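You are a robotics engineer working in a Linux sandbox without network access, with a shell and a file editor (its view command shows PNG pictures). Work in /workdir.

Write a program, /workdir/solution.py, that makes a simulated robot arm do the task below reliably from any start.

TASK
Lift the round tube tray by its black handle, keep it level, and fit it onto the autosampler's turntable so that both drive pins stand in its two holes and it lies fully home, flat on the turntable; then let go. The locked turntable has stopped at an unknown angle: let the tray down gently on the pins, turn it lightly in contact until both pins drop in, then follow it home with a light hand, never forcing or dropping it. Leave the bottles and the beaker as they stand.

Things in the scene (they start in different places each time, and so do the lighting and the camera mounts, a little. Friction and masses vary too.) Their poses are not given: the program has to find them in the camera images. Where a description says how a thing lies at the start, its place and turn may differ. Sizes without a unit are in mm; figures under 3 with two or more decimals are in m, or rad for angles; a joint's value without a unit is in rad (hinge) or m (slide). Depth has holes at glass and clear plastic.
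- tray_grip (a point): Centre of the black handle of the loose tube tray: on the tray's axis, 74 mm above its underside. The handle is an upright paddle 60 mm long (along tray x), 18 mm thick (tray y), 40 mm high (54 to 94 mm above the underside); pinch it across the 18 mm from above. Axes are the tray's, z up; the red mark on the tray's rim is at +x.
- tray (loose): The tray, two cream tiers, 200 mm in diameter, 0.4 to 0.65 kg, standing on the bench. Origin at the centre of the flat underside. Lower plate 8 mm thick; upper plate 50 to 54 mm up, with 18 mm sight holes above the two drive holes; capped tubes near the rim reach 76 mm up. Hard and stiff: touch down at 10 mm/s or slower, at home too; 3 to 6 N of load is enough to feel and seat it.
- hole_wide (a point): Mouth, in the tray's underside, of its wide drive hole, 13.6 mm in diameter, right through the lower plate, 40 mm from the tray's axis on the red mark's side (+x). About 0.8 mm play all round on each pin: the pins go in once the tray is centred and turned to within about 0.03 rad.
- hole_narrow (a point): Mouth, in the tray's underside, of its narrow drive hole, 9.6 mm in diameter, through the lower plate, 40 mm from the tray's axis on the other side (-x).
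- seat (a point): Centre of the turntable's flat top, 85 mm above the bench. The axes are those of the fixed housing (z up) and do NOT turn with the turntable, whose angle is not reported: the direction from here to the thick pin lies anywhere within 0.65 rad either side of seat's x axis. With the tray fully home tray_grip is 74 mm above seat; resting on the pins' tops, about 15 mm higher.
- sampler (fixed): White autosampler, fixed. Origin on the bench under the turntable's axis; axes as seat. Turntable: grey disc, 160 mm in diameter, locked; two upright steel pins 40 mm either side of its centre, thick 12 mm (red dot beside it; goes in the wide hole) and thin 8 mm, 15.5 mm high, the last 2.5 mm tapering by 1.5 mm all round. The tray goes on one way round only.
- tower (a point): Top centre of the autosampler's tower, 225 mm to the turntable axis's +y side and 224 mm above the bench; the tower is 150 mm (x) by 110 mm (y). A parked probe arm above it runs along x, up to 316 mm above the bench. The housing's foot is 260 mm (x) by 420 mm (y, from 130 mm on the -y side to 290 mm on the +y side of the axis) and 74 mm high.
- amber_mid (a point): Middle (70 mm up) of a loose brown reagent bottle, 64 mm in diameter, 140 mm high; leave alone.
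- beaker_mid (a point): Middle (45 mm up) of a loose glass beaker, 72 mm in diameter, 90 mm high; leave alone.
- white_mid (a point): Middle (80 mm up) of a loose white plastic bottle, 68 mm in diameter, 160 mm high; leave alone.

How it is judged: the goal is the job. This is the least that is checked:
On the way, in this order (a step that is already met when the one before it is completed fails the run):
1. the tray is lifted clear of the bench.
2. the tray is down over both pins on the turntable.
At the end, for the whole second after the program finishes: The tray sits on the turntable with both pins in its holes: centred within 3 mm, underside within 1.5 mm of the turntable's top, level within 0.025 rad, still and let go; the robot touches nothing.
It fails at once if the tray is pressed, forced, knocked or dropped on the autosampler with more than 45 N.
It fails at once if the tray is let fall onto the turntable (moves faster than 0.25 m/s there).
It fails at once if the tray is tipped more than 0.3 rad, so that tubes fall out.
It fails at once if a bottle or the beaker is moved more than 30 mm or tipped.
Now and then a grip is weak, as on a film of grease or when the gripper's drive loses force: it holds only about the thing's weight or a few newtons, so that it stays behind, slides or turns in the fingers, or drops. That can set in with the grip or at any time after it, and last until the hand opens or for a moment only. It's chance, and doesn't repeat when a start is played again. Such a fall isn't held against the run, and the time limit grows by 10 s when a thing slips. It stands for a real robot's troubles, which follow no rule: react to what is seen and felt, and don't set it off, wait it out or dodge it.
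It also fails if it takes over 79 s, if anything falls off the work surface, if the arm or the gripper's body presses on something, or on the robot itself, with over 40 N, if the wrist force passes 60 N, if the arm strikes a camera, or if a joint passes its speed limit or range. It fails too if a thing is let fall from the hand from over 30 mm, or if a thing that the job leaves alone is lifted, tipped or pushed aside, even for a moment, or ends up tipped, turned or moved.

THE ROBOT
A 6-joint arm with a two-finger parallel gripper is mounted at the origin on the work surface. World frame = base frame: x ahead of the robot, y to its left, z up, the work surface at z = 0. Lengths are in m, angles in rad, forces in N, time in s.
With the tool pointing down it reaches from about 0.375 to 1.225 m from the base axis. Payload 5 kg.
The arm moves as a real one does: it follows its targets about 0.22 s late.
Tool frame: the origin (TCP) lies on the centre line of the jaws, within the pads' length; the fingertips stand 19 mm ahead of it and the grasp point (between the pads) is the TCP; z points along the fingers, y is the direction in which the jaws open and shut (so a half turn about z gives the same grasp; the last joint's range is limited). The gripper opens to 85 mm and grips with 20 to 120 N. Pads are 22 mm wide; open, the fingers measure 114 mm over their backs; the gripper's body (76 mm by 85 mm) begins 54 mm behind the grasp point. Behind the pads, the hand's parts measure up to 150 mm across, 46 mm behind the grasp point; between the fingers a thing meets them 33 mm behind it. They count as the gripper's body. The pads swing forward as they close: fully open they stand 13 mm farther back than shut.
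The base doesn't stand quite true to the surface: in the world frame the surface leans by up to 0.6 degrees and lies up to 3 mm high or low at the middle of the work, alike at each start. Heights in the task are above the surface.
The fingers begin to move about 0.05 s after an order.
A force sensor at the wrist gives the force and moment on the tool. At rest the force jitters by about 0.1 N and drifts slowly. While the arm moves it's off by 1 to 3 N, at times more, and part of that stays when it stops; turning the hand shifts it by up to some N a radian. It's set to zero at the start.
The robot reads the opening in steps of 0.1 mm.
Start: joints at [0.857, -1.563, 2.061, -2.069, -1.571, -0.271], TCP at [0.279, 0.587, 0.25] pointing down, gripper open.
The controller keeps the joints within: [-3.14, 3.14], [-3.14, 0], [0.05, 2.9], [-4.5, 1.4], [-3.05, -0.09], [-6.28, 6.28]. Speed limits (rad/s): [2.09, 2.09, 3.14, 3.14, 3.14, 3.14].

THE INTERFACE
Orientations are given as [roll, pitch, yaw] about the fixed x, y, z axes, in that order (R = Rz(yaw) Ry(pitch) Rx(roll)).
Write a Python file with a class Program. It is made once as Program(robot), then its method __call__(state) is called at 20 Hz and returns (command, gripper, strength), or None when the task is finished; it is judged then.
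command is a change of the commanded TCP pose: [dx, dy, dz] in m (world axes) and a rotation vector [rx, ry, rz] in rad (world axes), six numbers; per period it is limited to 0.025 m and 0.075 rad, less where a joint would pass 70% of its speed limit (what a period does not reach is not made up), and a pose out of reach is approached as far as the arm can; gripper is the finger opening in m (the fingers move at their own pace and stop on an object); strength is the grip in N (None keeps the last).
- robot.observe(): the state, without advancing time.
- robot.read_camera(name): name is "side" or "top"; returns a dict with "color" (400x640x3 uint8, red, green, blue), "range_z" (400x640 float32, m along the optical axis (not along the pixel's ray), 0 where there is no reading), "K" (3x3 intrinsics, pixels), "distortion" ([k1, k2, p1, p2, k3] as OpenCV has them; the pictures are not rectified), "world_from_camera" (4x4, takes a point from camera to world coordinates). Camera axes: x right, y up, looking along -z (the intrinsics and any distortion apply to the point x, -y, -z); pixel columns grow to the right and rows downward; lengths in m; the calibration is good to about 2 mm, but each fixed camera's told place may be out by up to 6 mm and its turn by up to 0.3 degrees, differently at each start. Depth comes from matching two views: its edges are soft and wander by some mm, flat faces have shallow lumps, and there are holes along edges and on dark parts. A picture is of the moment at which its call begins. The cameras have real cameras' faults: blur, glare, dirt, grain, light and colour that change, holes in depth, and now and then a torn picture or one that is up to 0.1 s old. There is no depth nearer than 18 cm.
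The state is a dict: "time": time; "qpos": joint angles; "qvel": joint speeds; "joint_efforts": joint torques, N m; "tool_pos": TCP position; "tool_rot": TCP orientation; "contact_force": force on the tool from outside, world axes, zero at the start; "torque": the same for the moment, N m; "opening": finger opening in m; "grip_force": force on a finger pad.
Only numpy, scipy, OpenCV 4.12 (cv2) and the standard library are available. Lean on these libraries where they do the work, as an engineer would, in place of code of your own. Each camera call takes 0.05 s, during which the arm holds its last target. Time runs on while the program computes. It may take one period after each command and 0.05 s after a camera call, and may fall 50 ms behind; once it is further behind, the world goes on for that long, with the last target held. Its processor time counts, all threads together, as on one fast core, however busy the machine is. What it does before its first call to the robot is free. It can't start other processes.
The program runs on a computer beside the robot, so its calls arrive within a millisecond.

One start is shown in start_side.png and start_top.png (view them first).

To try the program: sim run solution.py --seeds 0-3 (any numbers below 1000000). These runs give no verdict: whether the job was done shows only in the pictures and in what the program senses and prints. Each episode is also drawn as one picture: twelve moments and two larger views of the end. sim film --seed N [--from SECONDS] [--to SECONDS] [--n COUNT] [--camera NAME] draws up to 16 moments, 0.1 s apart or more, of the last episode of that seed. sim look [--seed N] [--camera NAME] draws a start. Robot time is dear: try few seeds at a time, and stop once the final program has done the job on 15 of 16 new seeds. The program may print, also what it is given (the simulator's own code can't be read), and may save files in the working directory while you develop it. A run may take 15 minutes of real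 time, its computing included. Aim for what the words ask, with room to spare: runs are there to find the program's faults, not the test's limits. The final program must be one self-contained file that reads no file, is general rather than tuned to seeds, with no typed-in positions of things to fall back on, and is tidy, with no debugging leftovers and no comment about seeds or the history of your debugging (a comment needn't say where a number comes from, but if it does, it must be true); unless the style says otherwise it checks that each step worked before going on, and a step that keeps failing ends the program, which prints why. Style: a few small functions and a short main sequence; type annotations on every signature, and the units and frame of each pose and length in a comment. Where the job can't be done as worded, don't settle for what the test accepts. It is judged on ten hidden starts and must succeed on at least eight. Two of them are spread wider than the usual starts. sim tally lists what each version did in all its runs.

View /workdir/start_side.png

View /workdir/start_top.png

```bash
cd /workdir; ls -la; sim --help; sim run --help; nproc; python3 -V
```

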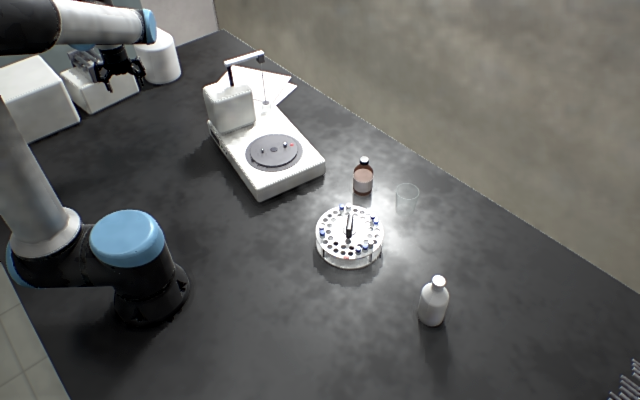

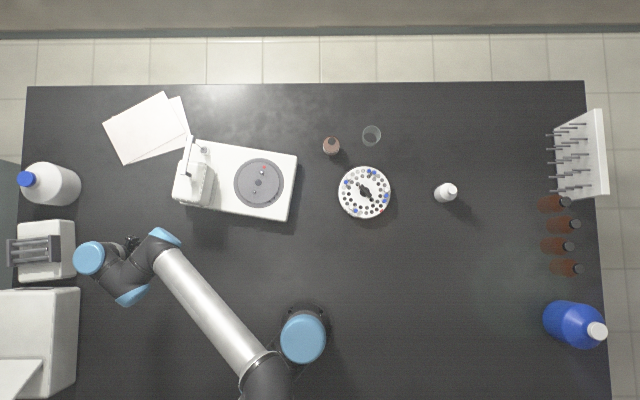

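```text
total 644
drwxr-xr-x  3 agent agent   4096 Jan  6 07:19 .
drwxr-xr-x 23 root  root    4096 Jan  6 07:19 ..
drwxr-xr-x  2 agent agent   4096 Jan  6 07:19 pics
-rw-r--r--  1 agent agent 259327 Jan  1  1970 start_side.png
-rw-r--r--  1 agent agent 381983 Jan  1  1970 start_top.png
usage: sim [-h] {run,look,film,tally} ...

positional arguments:
  {run,look,film,tally}

options:
  -h, --help            show this help message and exit
usage: sim run [-h] [--seeds SEEDS] [--film] program

positional arguments:
  program

options:
  -h, --help     show this help message and exit
  --seeds SEEDS
  --film
4
Python 3.13.15
```

```bash
cd /workdir; mkdir -p d; sim look --help; sim film --help; cat > probe.py <<'E'
import numpy as np, pickle, time, os
class Program:
    def __init__(s, robot): s.r=robot
    def __call__(s, st):
        out={'st':st}
        for n in ('top','side'):
            out[n]=[s.r.read_camera(n) for _ in range(6)]
        i=len(os.listdir('/workdir/d'))
        pickle.dump(out,open(f'/workdir/d/p{i}_{time.time_ns()}.pkl','wb'))
        print(st); print(out['top'][0]['K'],out['top'][0]['distortion'],out['top'][0]['world_from_camera'],out['side'][0]['K'],out['side'][0]['distortion'],out['side'][0]['world_from_camera'])
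        return None
E
sim run probe.py --seeds 0-7; ls d pics
```

```text
usage: sim look [-h] [--seed SEED] [--camera CAMERA]

options:
  -h, --help       show this help message and exit
  --seed SEED
  --camera CAMERA
usage: sim film [-h] [--seed SEED] [--from START] [--to STOP] [--n N]
                [--camera CAMERA]

options:
  -h, --help       show this help message and exit
  --seed SEED
  --from START
  --to STOP
  --n N
  --camera CAMERA
seed 0: ran (1.9 s)
  peaks (forces smoothed over 0.04 s; joint_speed as a share of its limit): {'wrist_N': 0.03, 'joint_speed': 0.0}
  printed:
    {'time': 0.0, 'qpos': array([ 0.85698333, -1.56330907,  2.06123188, -2.06879366, -1.57080005,
           -0.27104313]), 'qvel': array([ 0.00084703, -0.00085222, -0.00260745, -0.00041104, -0.00343351,
            0.00052442]), 'joint_efforts': array([ 3.20139923e-01, -4.27307287e+01, -4.12910891e+01, -4.11481658e+00,
           -3.02089337e-03,  7.05765303e-03]), 'tool_pos': array([0.27851573, 0.58730534, 0.25033125]), 'tool_rot': array([ 3.14156911e+00, -7.08157026e-05,  1.12802645e+00]), 'contact_force': array([0., 0., 0.]), 'torque': array([-7.63415985e-05, -1.07415068e-03,  6.49764917e-04]), 'grip_force': 0.0, 'opening': 0.085384}
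    [[489.59   0.   316.41]
     [  0.   489.59 177.19]
     [  0.     0.     1.  ]] [0. 0. 0. 0. 0.] [[-0.00730097  0.98667247 -0.16255502  0.28066484]
     [-0.9999604  -0.00803113 -0.0038351  -0.07072304]
     [-0.00508949  0.16252058  0.98669203  1.90769229]
     [ 0.          0.          0.          1.        ]] [[474.3   0.  326.2]
     [  0.  474.3 172.1]
     [  0.    0.    1. ]] [ 0.16 -0.22  0.    0.    0.  ] [[ 0.76848251  0.42854987 -0.47516275 -0.12005006]
     [-0.63983388  0.52263318 -0.56344224 -0.8827918 ]
     [ 0.00687272  0.73702073  0.67583519  1.12787205]
     [ 0.          0.          0.          1.        ]]
seed 1: ran (1.9 s)
  peaks (forces smoothed over 0.04 s; joint_speed as a share of its limit): {'wrist_N': 0.03, 'joint_speed': 0.0}
  printed:
    {'time': 0.0, 'qpos': array([ 0.85700352, -1.56329057,  2.06120372, -2.06881376, -1.57079434,
           -0.27098971]), 'qvel': array([-0.00054429,  0.00012857, -0.0023107 ,  0.00034259,  0.0004381 ,
            0.00227995]), 'joint_efforts': array([ 3.23973207e-01, -4.27539085e+01, -4.12823402e+01, -4.11219144e+00,
            1.65126663e-02,  1.64481493e-02]), 'tool_pos': array([0.27851714, 0.58732863, 0.25033958]), 'tool_rot': array([ 3.14156665e+00, -1.01014325e-04,  1.12799323e+00]), 'contact_force': array([0., 0., 0.]), 'torque': array([0.01245002, 0.00829953, 0.0046913 ]), 'grip_force': 0.0, 'opening': 0.085384}
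    [[489.59   0.   316.41]
     [  0.   489.59 177.19]
     [  0.     0.     1.  ]] [0. 0. 0. 0. 0.] [[-0.01988403  0.98562921 -0.16774888  0.26303463]
     [-0.99973949 -0.02148146 -0.00771335 -0.06026551]
     [-0.01120599  0.1675518   0.98579958  1.92870547]
     [ 0.          0.          0.          1.        ]] [[474.3   0.  326.2]
     [  0.  474.3 172.1]
     [  0.    0.    1. ]] [ 0.16 -0.22  0.    0.    0.  ] [[ 0.75201246  0.46031303 -0.47179357 -0.1205687 ]
     [-0.6588797   0.50449529 -0.55799825 -0.86854194]
     [-0.01883623  0.73047684  0.68267765  1.14236572]
     [ 0.          0.          0.          1.        ]]
seed 2: ran (1.9 s)
  peaks (forces smoothed over 0.04 s; joint_speed as a share of its limit): {'wrist_N': 0.03, 'joint_speed': 0.0}
  printed:
    {'time': 0.0, 'qpos': array([ 0.8570307 , -1.56328987,  2.0612167 , -2.06879555, -1.57081631,
           -0.27097351]), 'qvel': array([-0.00079519, -0.0011276 ,  0.00068683,  0.00115225, -0.00053679,
           -0.00095499]), 'joint_efforts': array([ 3.20203426e-01, -4.27694903e+01, -4.12917799e+01, -4.11516897e+00,
           -1.41692608e-03, -1.27463064e-02]), 'tool_pos': array([0.27849785, 0.58732327, 0.25032889]), 'tool_rot': array([ 3.14155402e+00, -6.44010377e-05,  1.12800421e+00]), 'contact_force': array([0., 0., 0.]), 'torque': array([-0.00019112,  0.00180872,  0.00136394]), 'grip_force': 0.0, 'opening': 0.085384}
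    [[489.59   0.   316.41]
     [  0.   489.59 177.19]
     [  0.     0.     1.  ]] [0. 0. 0. 0. 0.] [[ 0.01437495  0.98594823 -0.16643152  0.27443221]
     [-0.99981409  0.01631248  0.01028044 -0.04333968]
     [ 0.01285089  0.1662528   0.98599942  1.93417488]
     [ 0.          0.          0.          1.        ]] [[474.3   0.  326.2]
     [  0.  474.3 172.1]
     [  0.    0.    1. ]] [ 0.16 -0.22  0.    0.    0.  ] [[ 0.75379734  0.44733479 -0.48133268 -0.12442368]
     [-0.65703425  0.52399861 -0.54196998 -0.86472966]
     [ 0.00977563  0.72478759  0.68890303  1.16412116]
     [ 0.          0.          0.          1.        ]]
seed 3: ran (1.9 s)
  peaks (forces smoothed over 0.04 s; joint_speed as a share of its limit): {'wrist_N': 0.03, 'joint_speed': 0.0}
  printed:
    {'time': 0.0, 'qpos': array([ 0.85701112, -1.56329351,  2.06119653, -2.06879784, -1.57076716,
           -0.27100035]), 'qvel': array([-0.00112653,  0.00077916, -0.00037243,  0.00155275, -0.00215336,
           -0.00048251]), 'joint_efforts': array([ 3.05408511e-01, -4.27956692e+01, -4.12957622e+01, -4.09533732e+00,
            6.92457839e-03, -2.54804792e-03]), 'tool_pos': array([0.27850671, 0.58733511, 0.25034398]), 'tool_rot': array([-3.14159092e+00, -1.02702502e-04,  1.12801147e+00]), 'contact_force': array([0., 0., 0.]), 'torque': array([-0.00980121,  0.00153514,  0.00747171]), 'grip_force': 0.0, 'opening': 0.085384}
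    [[489.59   0.   316.41]
     [  0.   489.59 177.19]
     [  0.     0.     1.  ]] [0. 0. 0. 0. 0.] [[ 0.02323724  0.98902932 -0.14588022  0.2874566 ]
     [-0.99970215  0.02189913 -0.0107721  -0.06014287]
     [-0.00745927  0.14608709  0.98924361  1.93507025]
     [ 0.          0.          0.          1.        ]] [[474.3   0.  326.2]
     [  0.  474.3 172.1]
     [  0.    0.    1. ]] [ 0.16 -0.22  0.    0.    0.  ] [[ 0.75524938  0.43739989 -0.48813903 -0.14050776]
     [-0.65533009  0.51741081 -0.55029858 -0.85894128]
     [ 0.01186787  0.73550486  0.6774155   1.12857727]
     [ 0.          0.          0.          1.        ]]
seed 4: ran (1.9 s)
  peaks (forces smoothed over 0.04 s; joint_speed as a share of its limit): {'wrist_N': 0.03, 'joint_speed': 0.0}
  printed:
    {'time': 0.0, 'qpos': array([ 0.85700828, -1.56328972,  2.061211  , -2.06878165, -1.57079013,
           -0.27100173]), 'qvel': array([-0.00037896,  0.00025033, -0.00116489, -0.00047175, -0.00268452,
            0.00100301]), 'joint_efforts': array([ 3.17120652e-01, -4.27832056e+01, -4.12958414e+01, -4.10815902e+00,
           -1.72255329e-02, -9.68624603e-03]), 'tool_pos': array([0.27850523, 0.58732118, 0.25033067]), 'tool_rot': array([ 3.14158148e+00, -6.33600275e-05,  1.12801001e+00]), 'contact_force': array([0., 0., 0.]), 'torque': array([ 0.00173866, -0.00325187,  0.01521715]), 'grip_force': 0.0, 'opening': 0.085384}
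    [[489.59   0.   316.41]
     [  0.   489.59 177.19]
     [  0.     0.     1.  ]] [0. 0. 0. 0. 0.] [[ 0.01195103  0.98557437 -0.16882041  0.26407089]
     [-0.99984011  0.00953254 -0.01512908 -0.07338677]
     [-0.01330154  0.16897423  0.98553071  1.93202882]
     [ 0.          0.          0.          1.        ]] [[474.3   0.  326.2]
     [  0.  474.3 172.1]
     [  0.    0.    1. ]] [ 0.16 -0.22  0.    0.    0.  ] [[ 7.87249016e-01  4.24755153e-01 -4.47014593e-01 -1.05021180e-01]
     [-6.16634826e-01  5.43091715e-01 -5.69923574e-01 -8.95764430e-01]
     [ 6.91947156e-04  7.24316539e-01  6.89467238e-01  1.15685192e+00]
     [ 0.00000000e+00  0.00000000e+00  0.00000000e+00  1.00000000e+00]]
seed 5: ran (1.9 s)
  peaks (forces smoothed over 0.04 s; joint_speed as a share of its limit): {'wrist_N': 0.03, 'joint_speed': 0.0}
  printed:
    {'time': 0.0, 'qpos': array([ 0.85701264, -1.56331113,  2.06120575, -2.06882864, -1.57078629,
           -0.2710271 ]), 'qvel': array([ 0.00038764,  0.00189728, -0.0015735 , -0.00136942, -0.00113581,
            0.00049278]), 'joint_efforts': array([ 3.18869145e-01, -4.28156035e+01, -4.13135468e+01, -4.10001162e+00,
           -2.19699022e-02,  8.21657458e-03]), 'tool_pos': array([0.27851111, 0.58733373, 0.25035298]), 'tool_rot': array([ 3.14156546e+00, -1.35349083e-04,  1.12803974e+00]), 'contact_force': array([0., 0., 0.]), 'torque': array([-0.01464485, -0.00515075, -0.00124941]), 'grip_force': 0.0, 'opening': 0.085384}
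    [[489.59   0.   316.41]
     [  0.   489.59 177.19]
     [  0.     0.     1.  ]] [0. 0. 0. 0. 0.] [[-0.01613146  0.98699576 -0.1599348   0.27304032]
     [-0.9998608  -0.01524208  0.00678617 -0.04837388]
     [ 0.00426019  0.16002201  0.98710425  1.919891  ]
     [ 0.          0.          0.          1.        ]] [[474.3   0.  326.2]
     [  0.  474.3 172.1]
     [  0.    0.    1. ]] [ 0.16 -0.22  0.    0.    0.  ] [[ 0.74711702  0.45752805 -0.4821662  -0.13757537]
     [-0.66441095  0.49293312 -0.56176065 -0.87188238]
     [-0.01934557  0.74005744  0.67226537  1.14769231]
     [ 0.          0.          0.          1.        ]]
seed 6: ran (1.9 s)
  peaks (forces smoothed over 0.04 s; joint_speed as a share of its limit): {'wrist_N': 0.03, 'joint_speed': 0.0}
  printed:
    {'time': 0.0, 'qpos': array([ 0.85698151, -1.56331445,  2.06120502, -2.06880651, -1.57082302,
           -0.270977  ]), 'qvel': array([-0.00124673,  0.00150856, -0.00044439, -0.00063061, -0.00240046,
            0.00115311]), 'joint_efforts': array([ 3.11623928e-01, -4.27850713e+01, -4.12929494e+01, -4.09159361e+00,
            1.55004479e-02,  7.89128002e-03]), 'tool_pos': array([0.2785331 , 0.58731414, 0.25035285]), 'tool_rot': array([ 3.14153492e+00, -1.08092975e-04,  1.12795851e+00]), 'contact_force': array([0., 0., 0.]), 'torque': array([ 0.00181137, -0.00980056,  0.00675785]), 'grip_force': 0.0, 'opening': 0.085384}
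    [[489.59   0.   316.41]
     [  0.   489.59 177.19]
     [  0.     0.     1.  ]] [0. 0. 0. 0. 0.] [[ 1.26339718e-02  9.88174466e-01 -1.52812331e-01  3.00192665e-01]
     [-9.99919447e-01  1.22995191e-02 -3.13380077e-03 -7.43849059e-02]
     [-1.21722372e-03  1.52839614e-01  9.88250257e-01  1.92231802e+00]
     [ 0.00000000e+00  0.00000000e+00  0.00000000e+00  1.00000000e+00]] [[474.3   0.  326.2]
     [  0.  474.3 172.1]
     [  0.    0.    1. ]] [ 0.16 -0.22  0.    0.    0.  ] [[ 0.78210092  0.40592196 -0.472806   -0.11997634]
     [-0.62265608  0.53931402 -0.56695661 -0.88230225]
     [ 0.02485076  0.73781282  0.67454777  1.14113709]
     [ 0.          0.          0.          1.        ]]
seed 7: ran (1.9 s)
  peaks (forces smoothed over 0.04 s; joint_speed as a share of its limit): {'wrist_N': 0.03, 'joint_speed': 0.0}
  printed:
    {'time': 0.0, 'qpos': array([ 0.85698891, -1.56328903,  2.06120072, -2.06883639, -1.57078997,
           -0.27102056]), 'qvel': array([-9.61368937e-04, -1.50100015e-04, -4.86308859e-04,  6.07520946e-04,
           -8.75938840e-05, -6.38576640e-04]), 'joint_efforts': array([ 3.16661654e-01, -4.27651414e+01, -4.13072771e+01, -4.07473565e+00,
           -1.49616141e-02, -2.45960511e-02]), 'tool_pos': array([0.27852997, 0.58733129, 0.2503432 ]), 'tool_rot': array([ 3.14156441e+00, -1.25391695e-04,  1.12800948e+00]), 'contact_force': array([0., 0., 0.]), 'torque': array([ 0.01154923, -0.00402557, -0.01066345]), 'grip_force': 0.0, 'opening': 0.085384}
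    [[489.59   0.   316.41]
     [  0.   489.59 177.19]
     [  0.     0.     1.  ]] [0. 0. 0. 0. 0.] [[ 0.02959507  0.98466656 -0.1719183   0.25992548]
     [-0.99949987  0.0272351  -0.01607026 -0.069605  ]
     [-0.01114163  0.17230792  0.98498012  1.91265178]
     [ 0.          0.          0.          1.        ]] [[474.3   0.  326.2]
     [  0.  474.3 172.1]
     [  0.    0.    1. ]] [ 0.16 -0.22  0.    0.    0.  ] [[ 0.76173263  0.45278478 -0.46341057 -0.13861117]
     [-0.64756922  0.509521   -0.56660609 -0.88716257]
     [-0.0204332   0.73169276  0.68132825  1.14817492]
     [ 0.          0.          0.          1.        ]]
8 run
d:
p0_1799219979309768746.pkl
p1_1799219979351087495.pkl
p2_1799219979492633427.pkl
p3_1799219979861094400.pkl
p4_1799219988519342013.pkl
p5_1799219988772397664.pkl
p6_1799219988861898058.pkl
p7_1799219989837142695.pkl

pics:
```

```bash
cd /workdir; cat > v.py <<'E'
import pickle,glob,numpy as np,cv2
fs=sorted(glob.glob('d/p*.pkl'))
D=[pickle.load(open(f,'rb')) for f in fs]
if __name__=='__main__':
  for n in('top','side'):
    ims=[d[n][0]['color'][...,::-1] for d in D]
    cv2.imwrite(f'm_{n}.png',np.vstack([np.hstack(ims[i:i+2]) for i in range(0,8,2)]))
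E
python3 v.py
```

View /workdir/m_top.png

View /workdir/m_side.png

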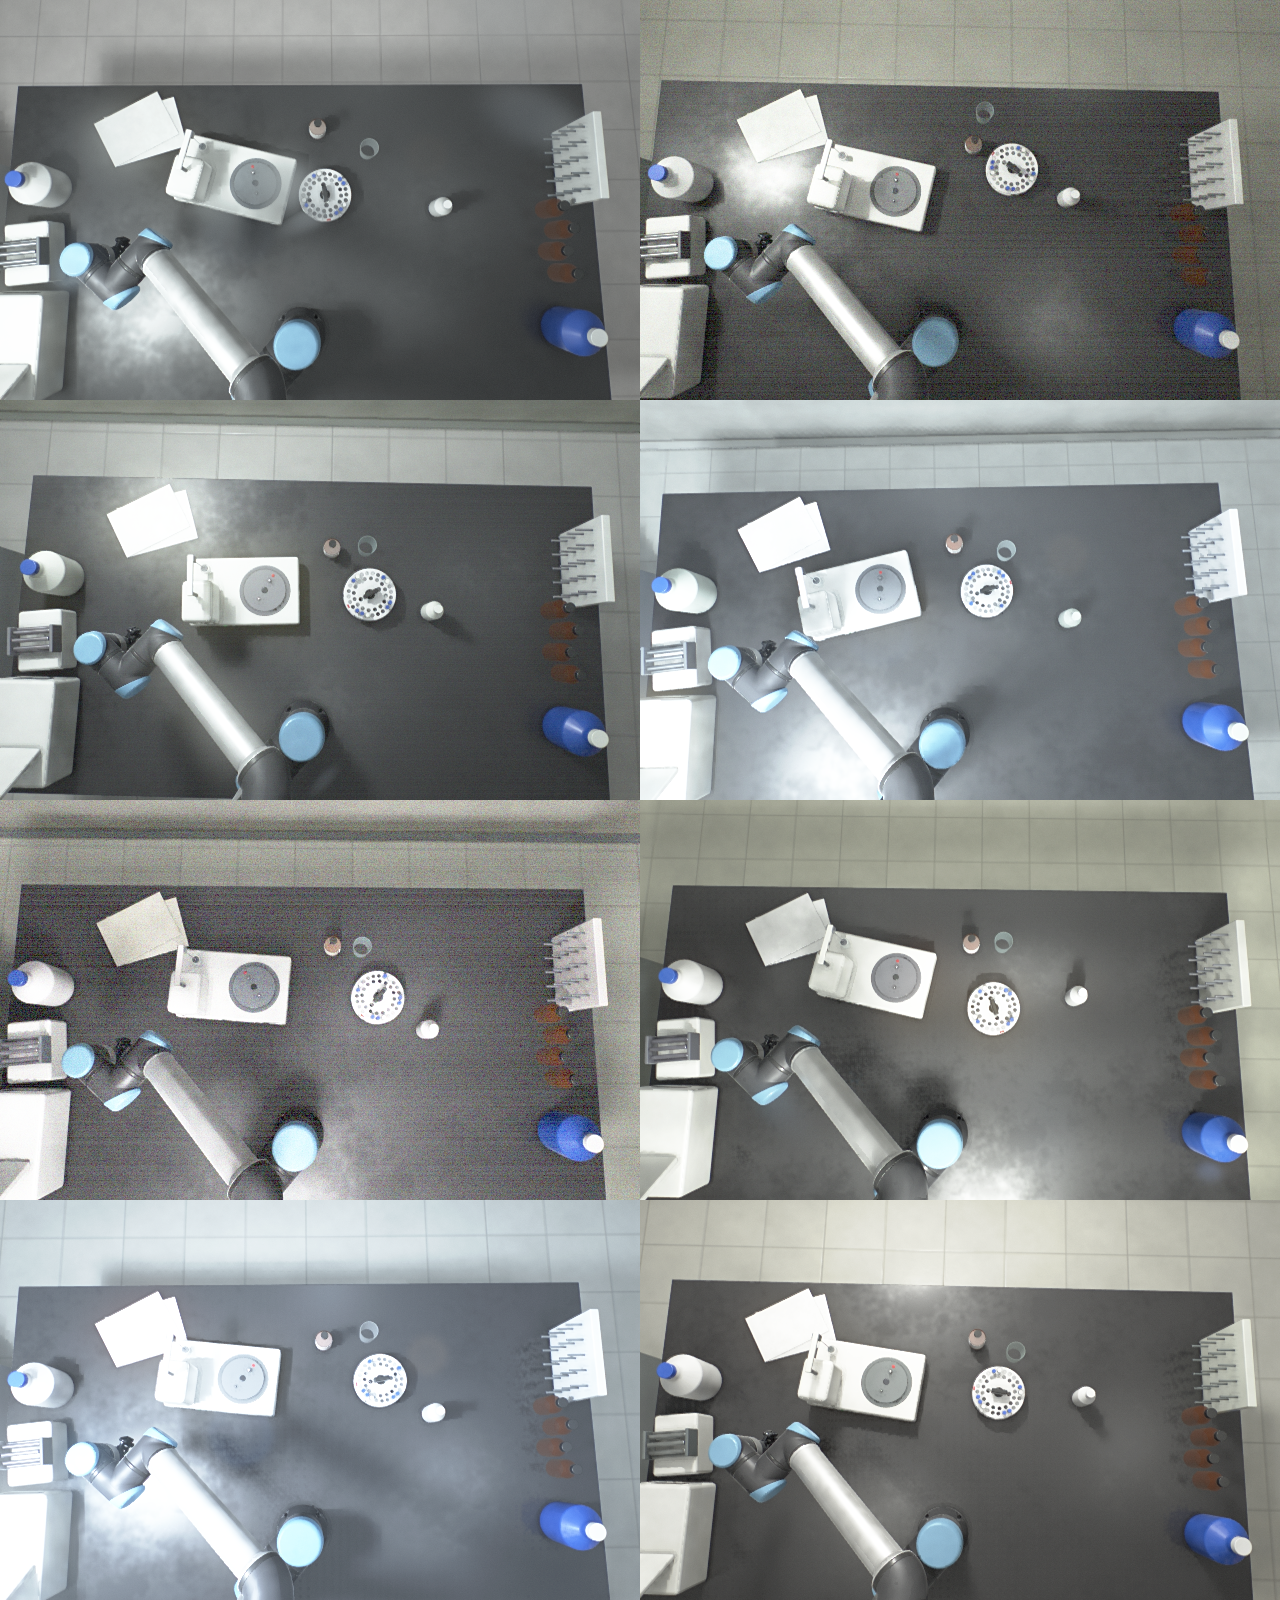

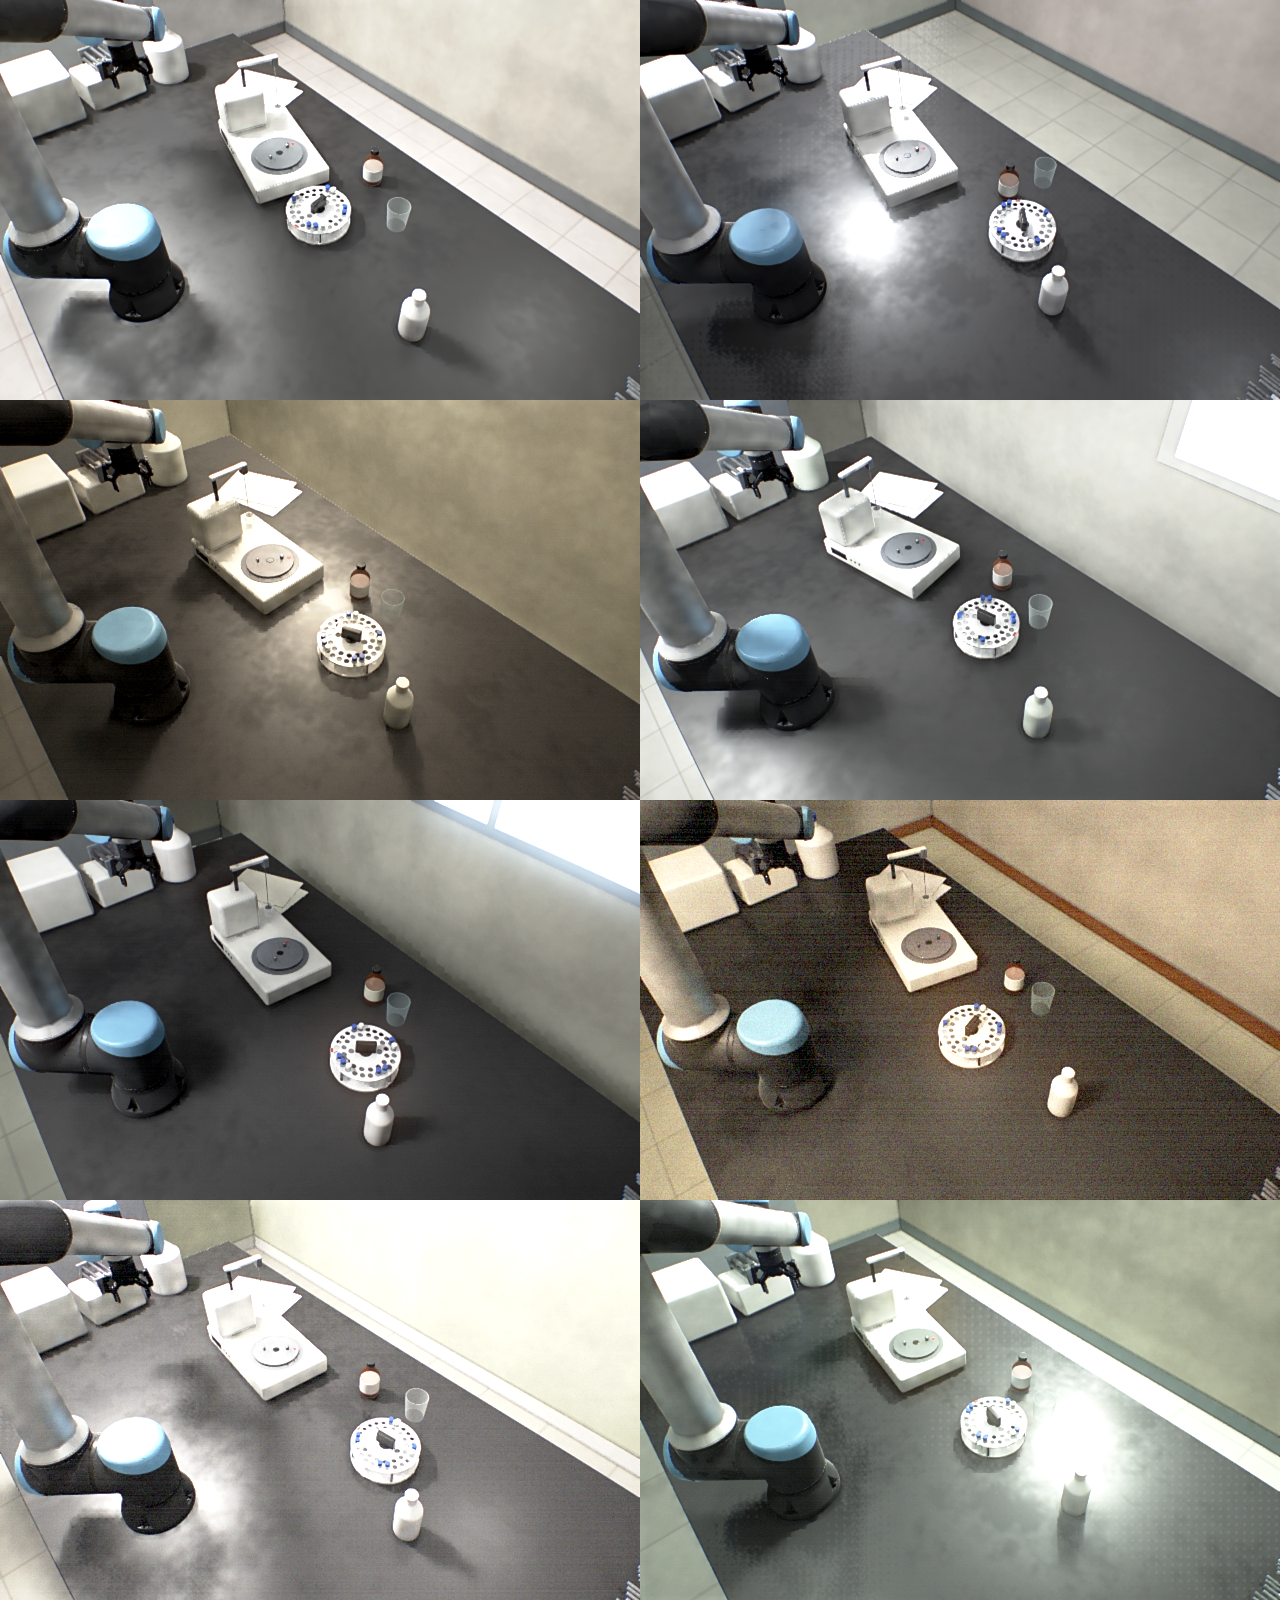

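```bash
cd /workdir; cat > v2.py <<'E'
from v import *
def proj(c,P):
    T=np.linalg.inv(c['world_from_camera']); q=(P@T[:3,:3].T+T[:3,3])*[1,-1,-1]
    x=q[...,:2]/q[...,2:]; r2=(x**2).sum(-1,keepdims=True); k=c['distortion']
    x=x*(1+k[0]*r2+k[1]*r2**2); K=c['K']
    return x*[K[0,0],K[1,1]]+K[:2,2]
def cloud(c,z):
    u,v=np.meshgrid(np.arange(640.),np.arange(400.))
    x=cv2.undistortPoints(np.stack([u,v],-1).reshape(-1,1,2),c['K'],np.array(c['distortion'])).reshape(400,640,2)
    q=np.dstack([x[...,0]*z,-x[...,1]*z,-z]); T=c['world_from_camera']
    return q@T[:3,:3].T+T[:3,3]
def ortho(c,img,cx,cy,z,h=.125,n=320):
    a=np.linspace(h,-h,n); X,Y=np.meshgrid(cx+a,cy+a,indexing='ij')
    uv=proj(c,np.dstack([X,Y,np.full_like(X,z)])).astype('f4')
    return cv2.remap(img,uv[...,0],uv[...,1],cv2.INTER_CUBIC)
tp=[(325,195),(372,169),(369,195),(347,190),(378,196),(353,208),(380,180),(358,192)]
sp=[(255,183),(255,190),(265,190),(240,187),(254,186),(256,177),(242,178),(246,182)]
if __name__=='__main__':
  for name,pp,z0 in(('tray',tp,.054),('seat',sp,.085)):
   rows=[]
   for d,p in zip(D,pp):
    c=d['top'][0]; P=cloud(c,np.full((400,640),1.))[p[1],p[0]]; o=c['world_from_camera'][:3,3]; P=o+(P-o)*(z0-o[2])/(P-o)[2]
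    print(P)
    row=[]
    for n in('top','side'):
        c=d[n][0]; im=np.mean([f['color'] for f in d[n]],0).astype('u1')[...,::-1]
        zz=np.array([f['range_z'] for f in d[n]]); zz[zz==0]=np.nan; zz=np.nan_to_num(np.nanmedian(zz,0))
        H=cloud(c,zz)[...,2]; Hc=cv2.applyColorMap(np.clip(H/.12*255,0,255).astype('u1'),cv2.COLORMAP_TURBO); Hc[zz==0]=0
        row+=[ortho(c,np.ascontiguousarray(im),*P[:2],z0,n=240),ortho(c,Hc,*P[:2],z0,n=240)]
    rows.append(np.hstack(row))
   cv2.imwrite(name+'.png',np.hstack([np.vstack(rows[:4]),np.vstack(rows[4:])]))
E
python3 v2.py 2>/dev/null
```

View /workdir/tray.png

View /workdir/seat.png

```text
[ 0.51694703 -0.09577773  0.054     ]
[ 0.62787868 -0.27991381  0.054     ]
[ 0.49987091 -0.24423027  0.054     ]
[ 0.52926604 -0.16278888  0.054     ]
[ 0.51898483 -0.30575116  0.054     ]
[ 0.46689438 -0.18675661  0.054     ]
[ 0.56058488 -0.30642242  0.054     ]
[ 0.53117634 -0.20023574  0.054     ]
[0.56064475 0.16792281 0.085     ]
[0.53323613 0.17048122 0.085     ]
[0.50664698 0.15459444 0.085     ]
[0.5451767  0.24628024 0.085     ]
[0.54759244 0.16737084 0.085     ]
[0.57896358 0.1866366  0.085     ]
[0.57158325 0.22128783 0.085     ]
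[0.55304905 0.22640692 0.085     ]
```

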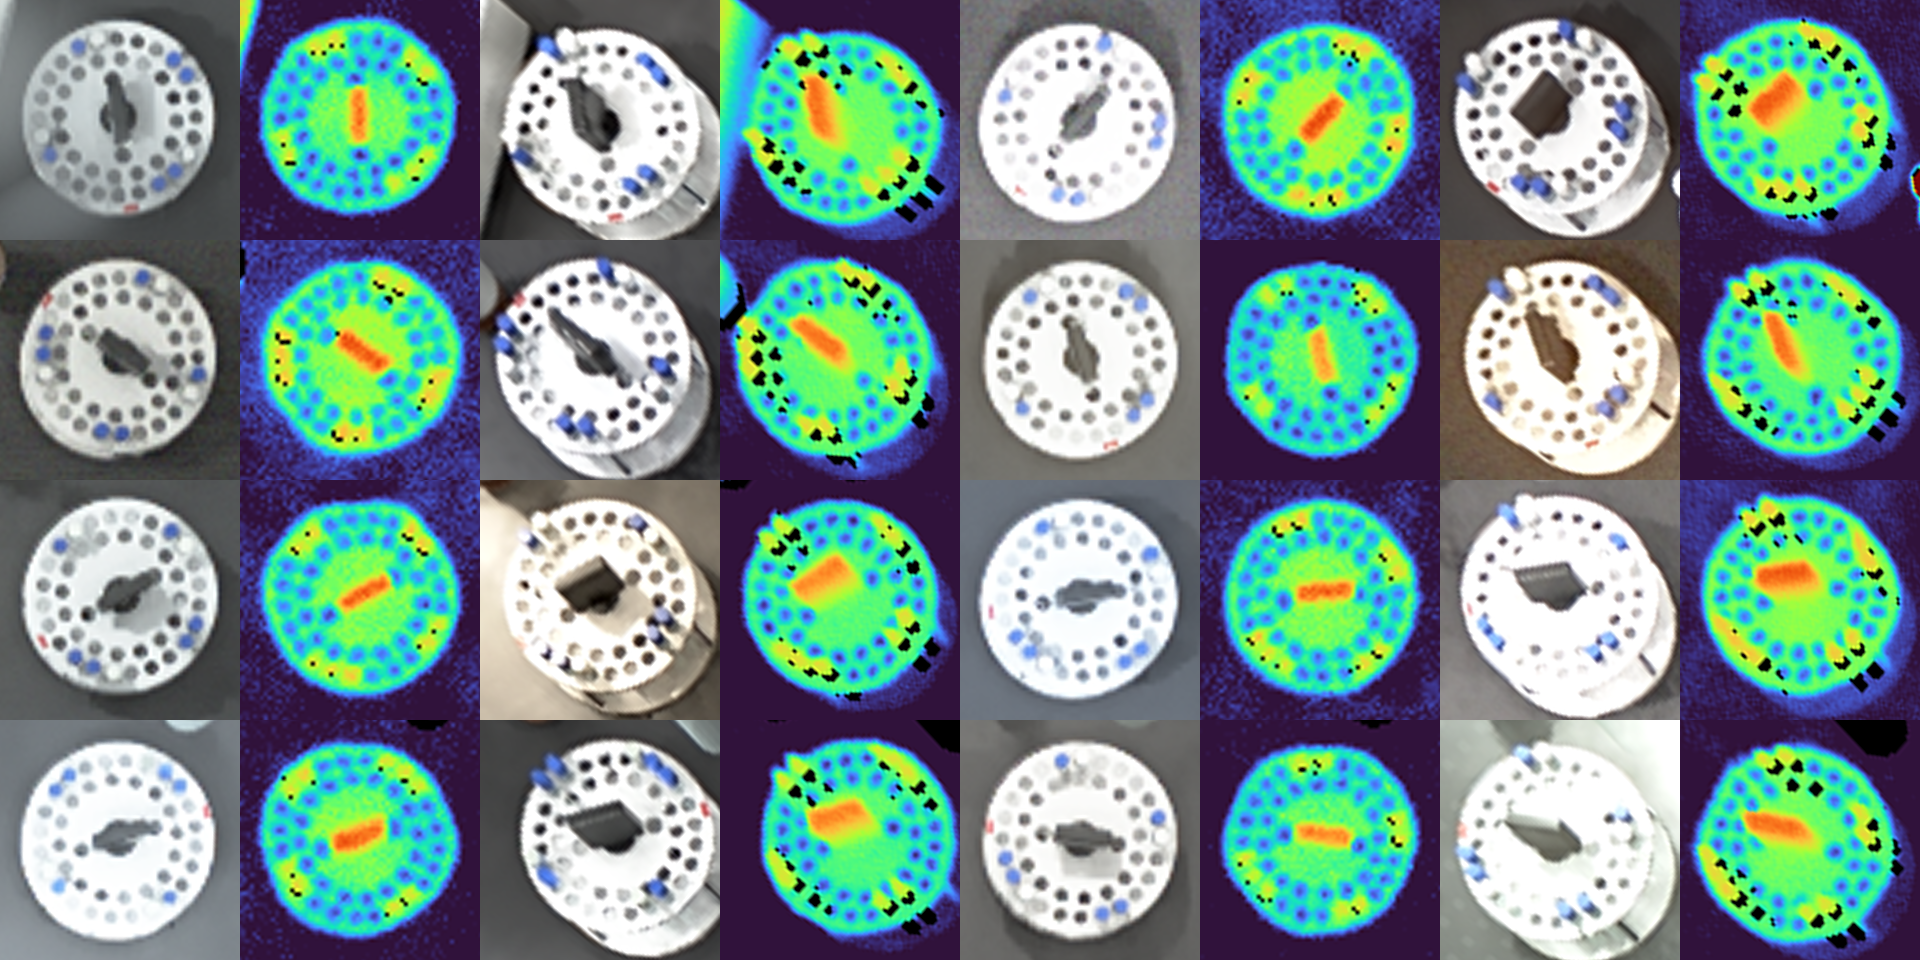

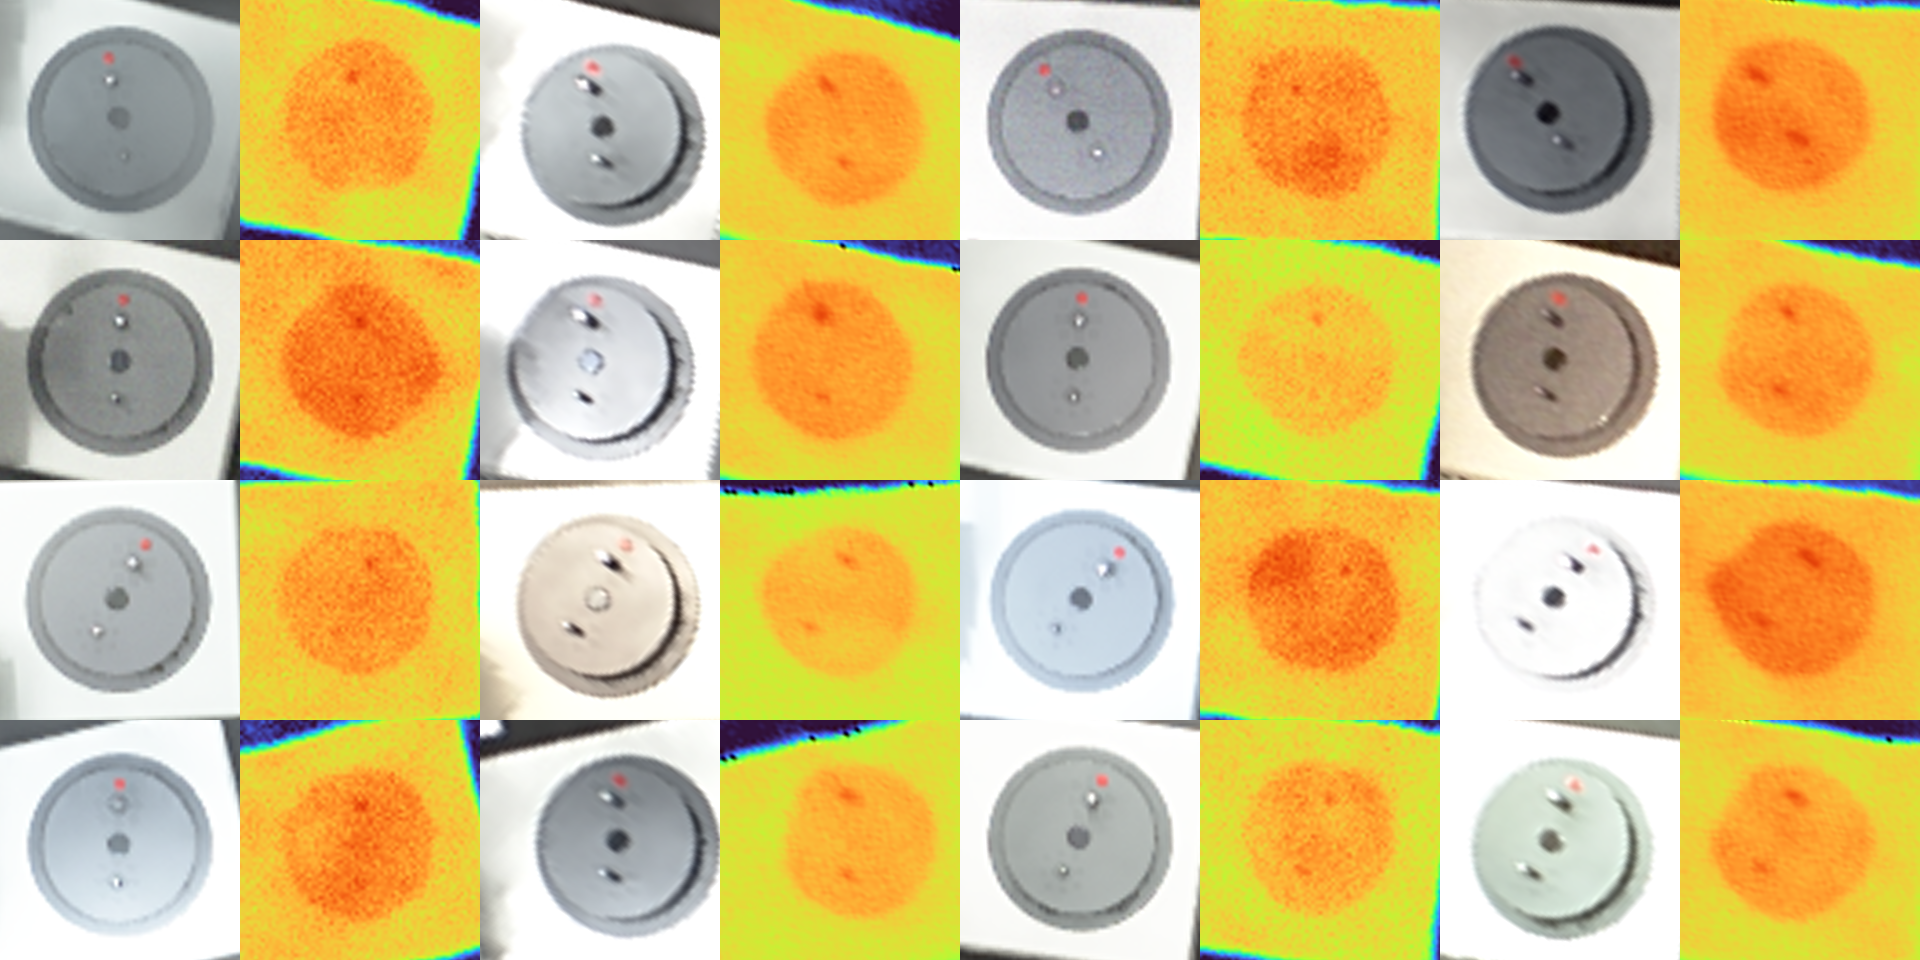

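```bash
cd /workdir; cat > v3.py <<'E'
from v2 import *
import warnings; warnings.simplefilter('ignore')
for d in D:
  s=''
  for n in('top','side'):
    c=d[n][0]; zz=np.array([f['range_z'] for f in d[n]]); zz[zz==0]=np.nan; zz=np.nanmedian(zz,0)
    P=cloud(c,zz).reshape(-1,3); P=P[(abs(P[:,0]-.5)<.35)&(abs(P[:,1]+.05)<.6)&(abs(P[:,2])<.03)]
    A=np.c_[P[:,:2]-[.55,0],np.ones(len(P))]; m=np.ones(len(P),bool)
    for _ in range(5):
        w=np.linalg.lstsq(A[m],P[m,2])[0]; r=P[:,2]-A@w; m=abs(r)<2.5*r[m].std()
    s+=f'{n} {np.round(w*1e3,1)} sd {r[m].std()*1e3:.1f}  '
    s+=str([round(float(np.abs(f['color'].astype(float)-np.median([g['color'] for g in d[n]],0)).mean()),1) for f in d[n]])
  print(s)
E
python3 v3.py
cat > v4.py <<'E'
from v2 import *
ims=[]
for i in (0,1,4,6):
  d=D[i];p=tp[i]
  im=np.mean([f['color'] for f in d['top']],0).astype('u1')[...,::-1]
  a=cv2.resize(im[p[1]-35:p[1]+35,p[0]-35:p[0]+35],None,fx=6,fy=6,interpolation=cv2.INTER_NEAREST)
  p=sp[i]
  b=cv2.resize(im[p[1]-35:p[1]+35,p[0]-35:p[0]+35],None,fx=6,fy=6,interpolation=cv2.INTER_NEAREST)
  ims.append(np.vstack([a,b]))
cv2.imwrite('z.png',np.hstack(ims))
E
python3 v4.py
```

View /workdir/z.png

```text
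top [ 6.1  7.9 -0.4] sd 2.9  [0.7, 0.7, 0.7, 24.1, 0.7, 0.7]side [ 1.3  8.4 -0.4] sd 1.6  [2.0, 0.1, 2.4, 0.2, 0.1, 0.1]
top [9.4 5.8 5.5] sd 3.0  [7.9, 5.2, 11.6, 8.9, 7.5, 7.7]side [11.3  7.4 -0.2] sd 1.6  [2.3, 0.3, 0.2, 0.3, 0.2, 0.5]
top [5.7 2.4 2.9] sd 3.1  [1.5, 1.5, 2.1, 1.5, 1.5, 1.5]side [ 6.1 -0.  -4.1] sd 1.6  [2.0, 1.1, 1.7, 1.1, 1.1, 1.1]
top [ 4.8 10.6  0.8] sd 3.0  [3.5, 29.5, 19.4, 0.7, 0.7, 0.7]side [ 2.9  5.1 -4.2] sd 1.6  [1.2, 3.5, 2.0, 1.7, 3.1, 2.7]
top [7.  1.5 4.2] sd 2.9  [6.9, 8.0, 7.4, 9.4, 23.0, 13.0]side [9.9 5.2 2.4] sd 1.5  [3.2, 7.4, 4.1, 5.1, 7.2, 3.6]
top [ 4.2  6.6 -5. ] sd 3.0  [3.3, 20.1, 3.1, 3.9, 3.7, 18.6]side [ 3.3  8.8 -0.2] sd 1.6  [5.9, 6.4, 6.0, 6.2, 6.3, 6.0]
top [5.8 5.6 2.3] sd 2.9  [19.1, 0.6, 0.6, 0.8, 0.6, 0.6]side [8.2 8.5 4.3] sd 1.6  [1.7, 1.8, 1.7, 1.7, 1.7, 1.7]
top [ 9.   4.5 -2.9] sd 2.9  [0.9, 1.2, 28.7, 5.9, 0.9, 0.9]side [ 5.9  5.5 -1.4] sd 1.7  [1.5, 3.8, 1.6, 1.9, 2.4, 1.4]
```

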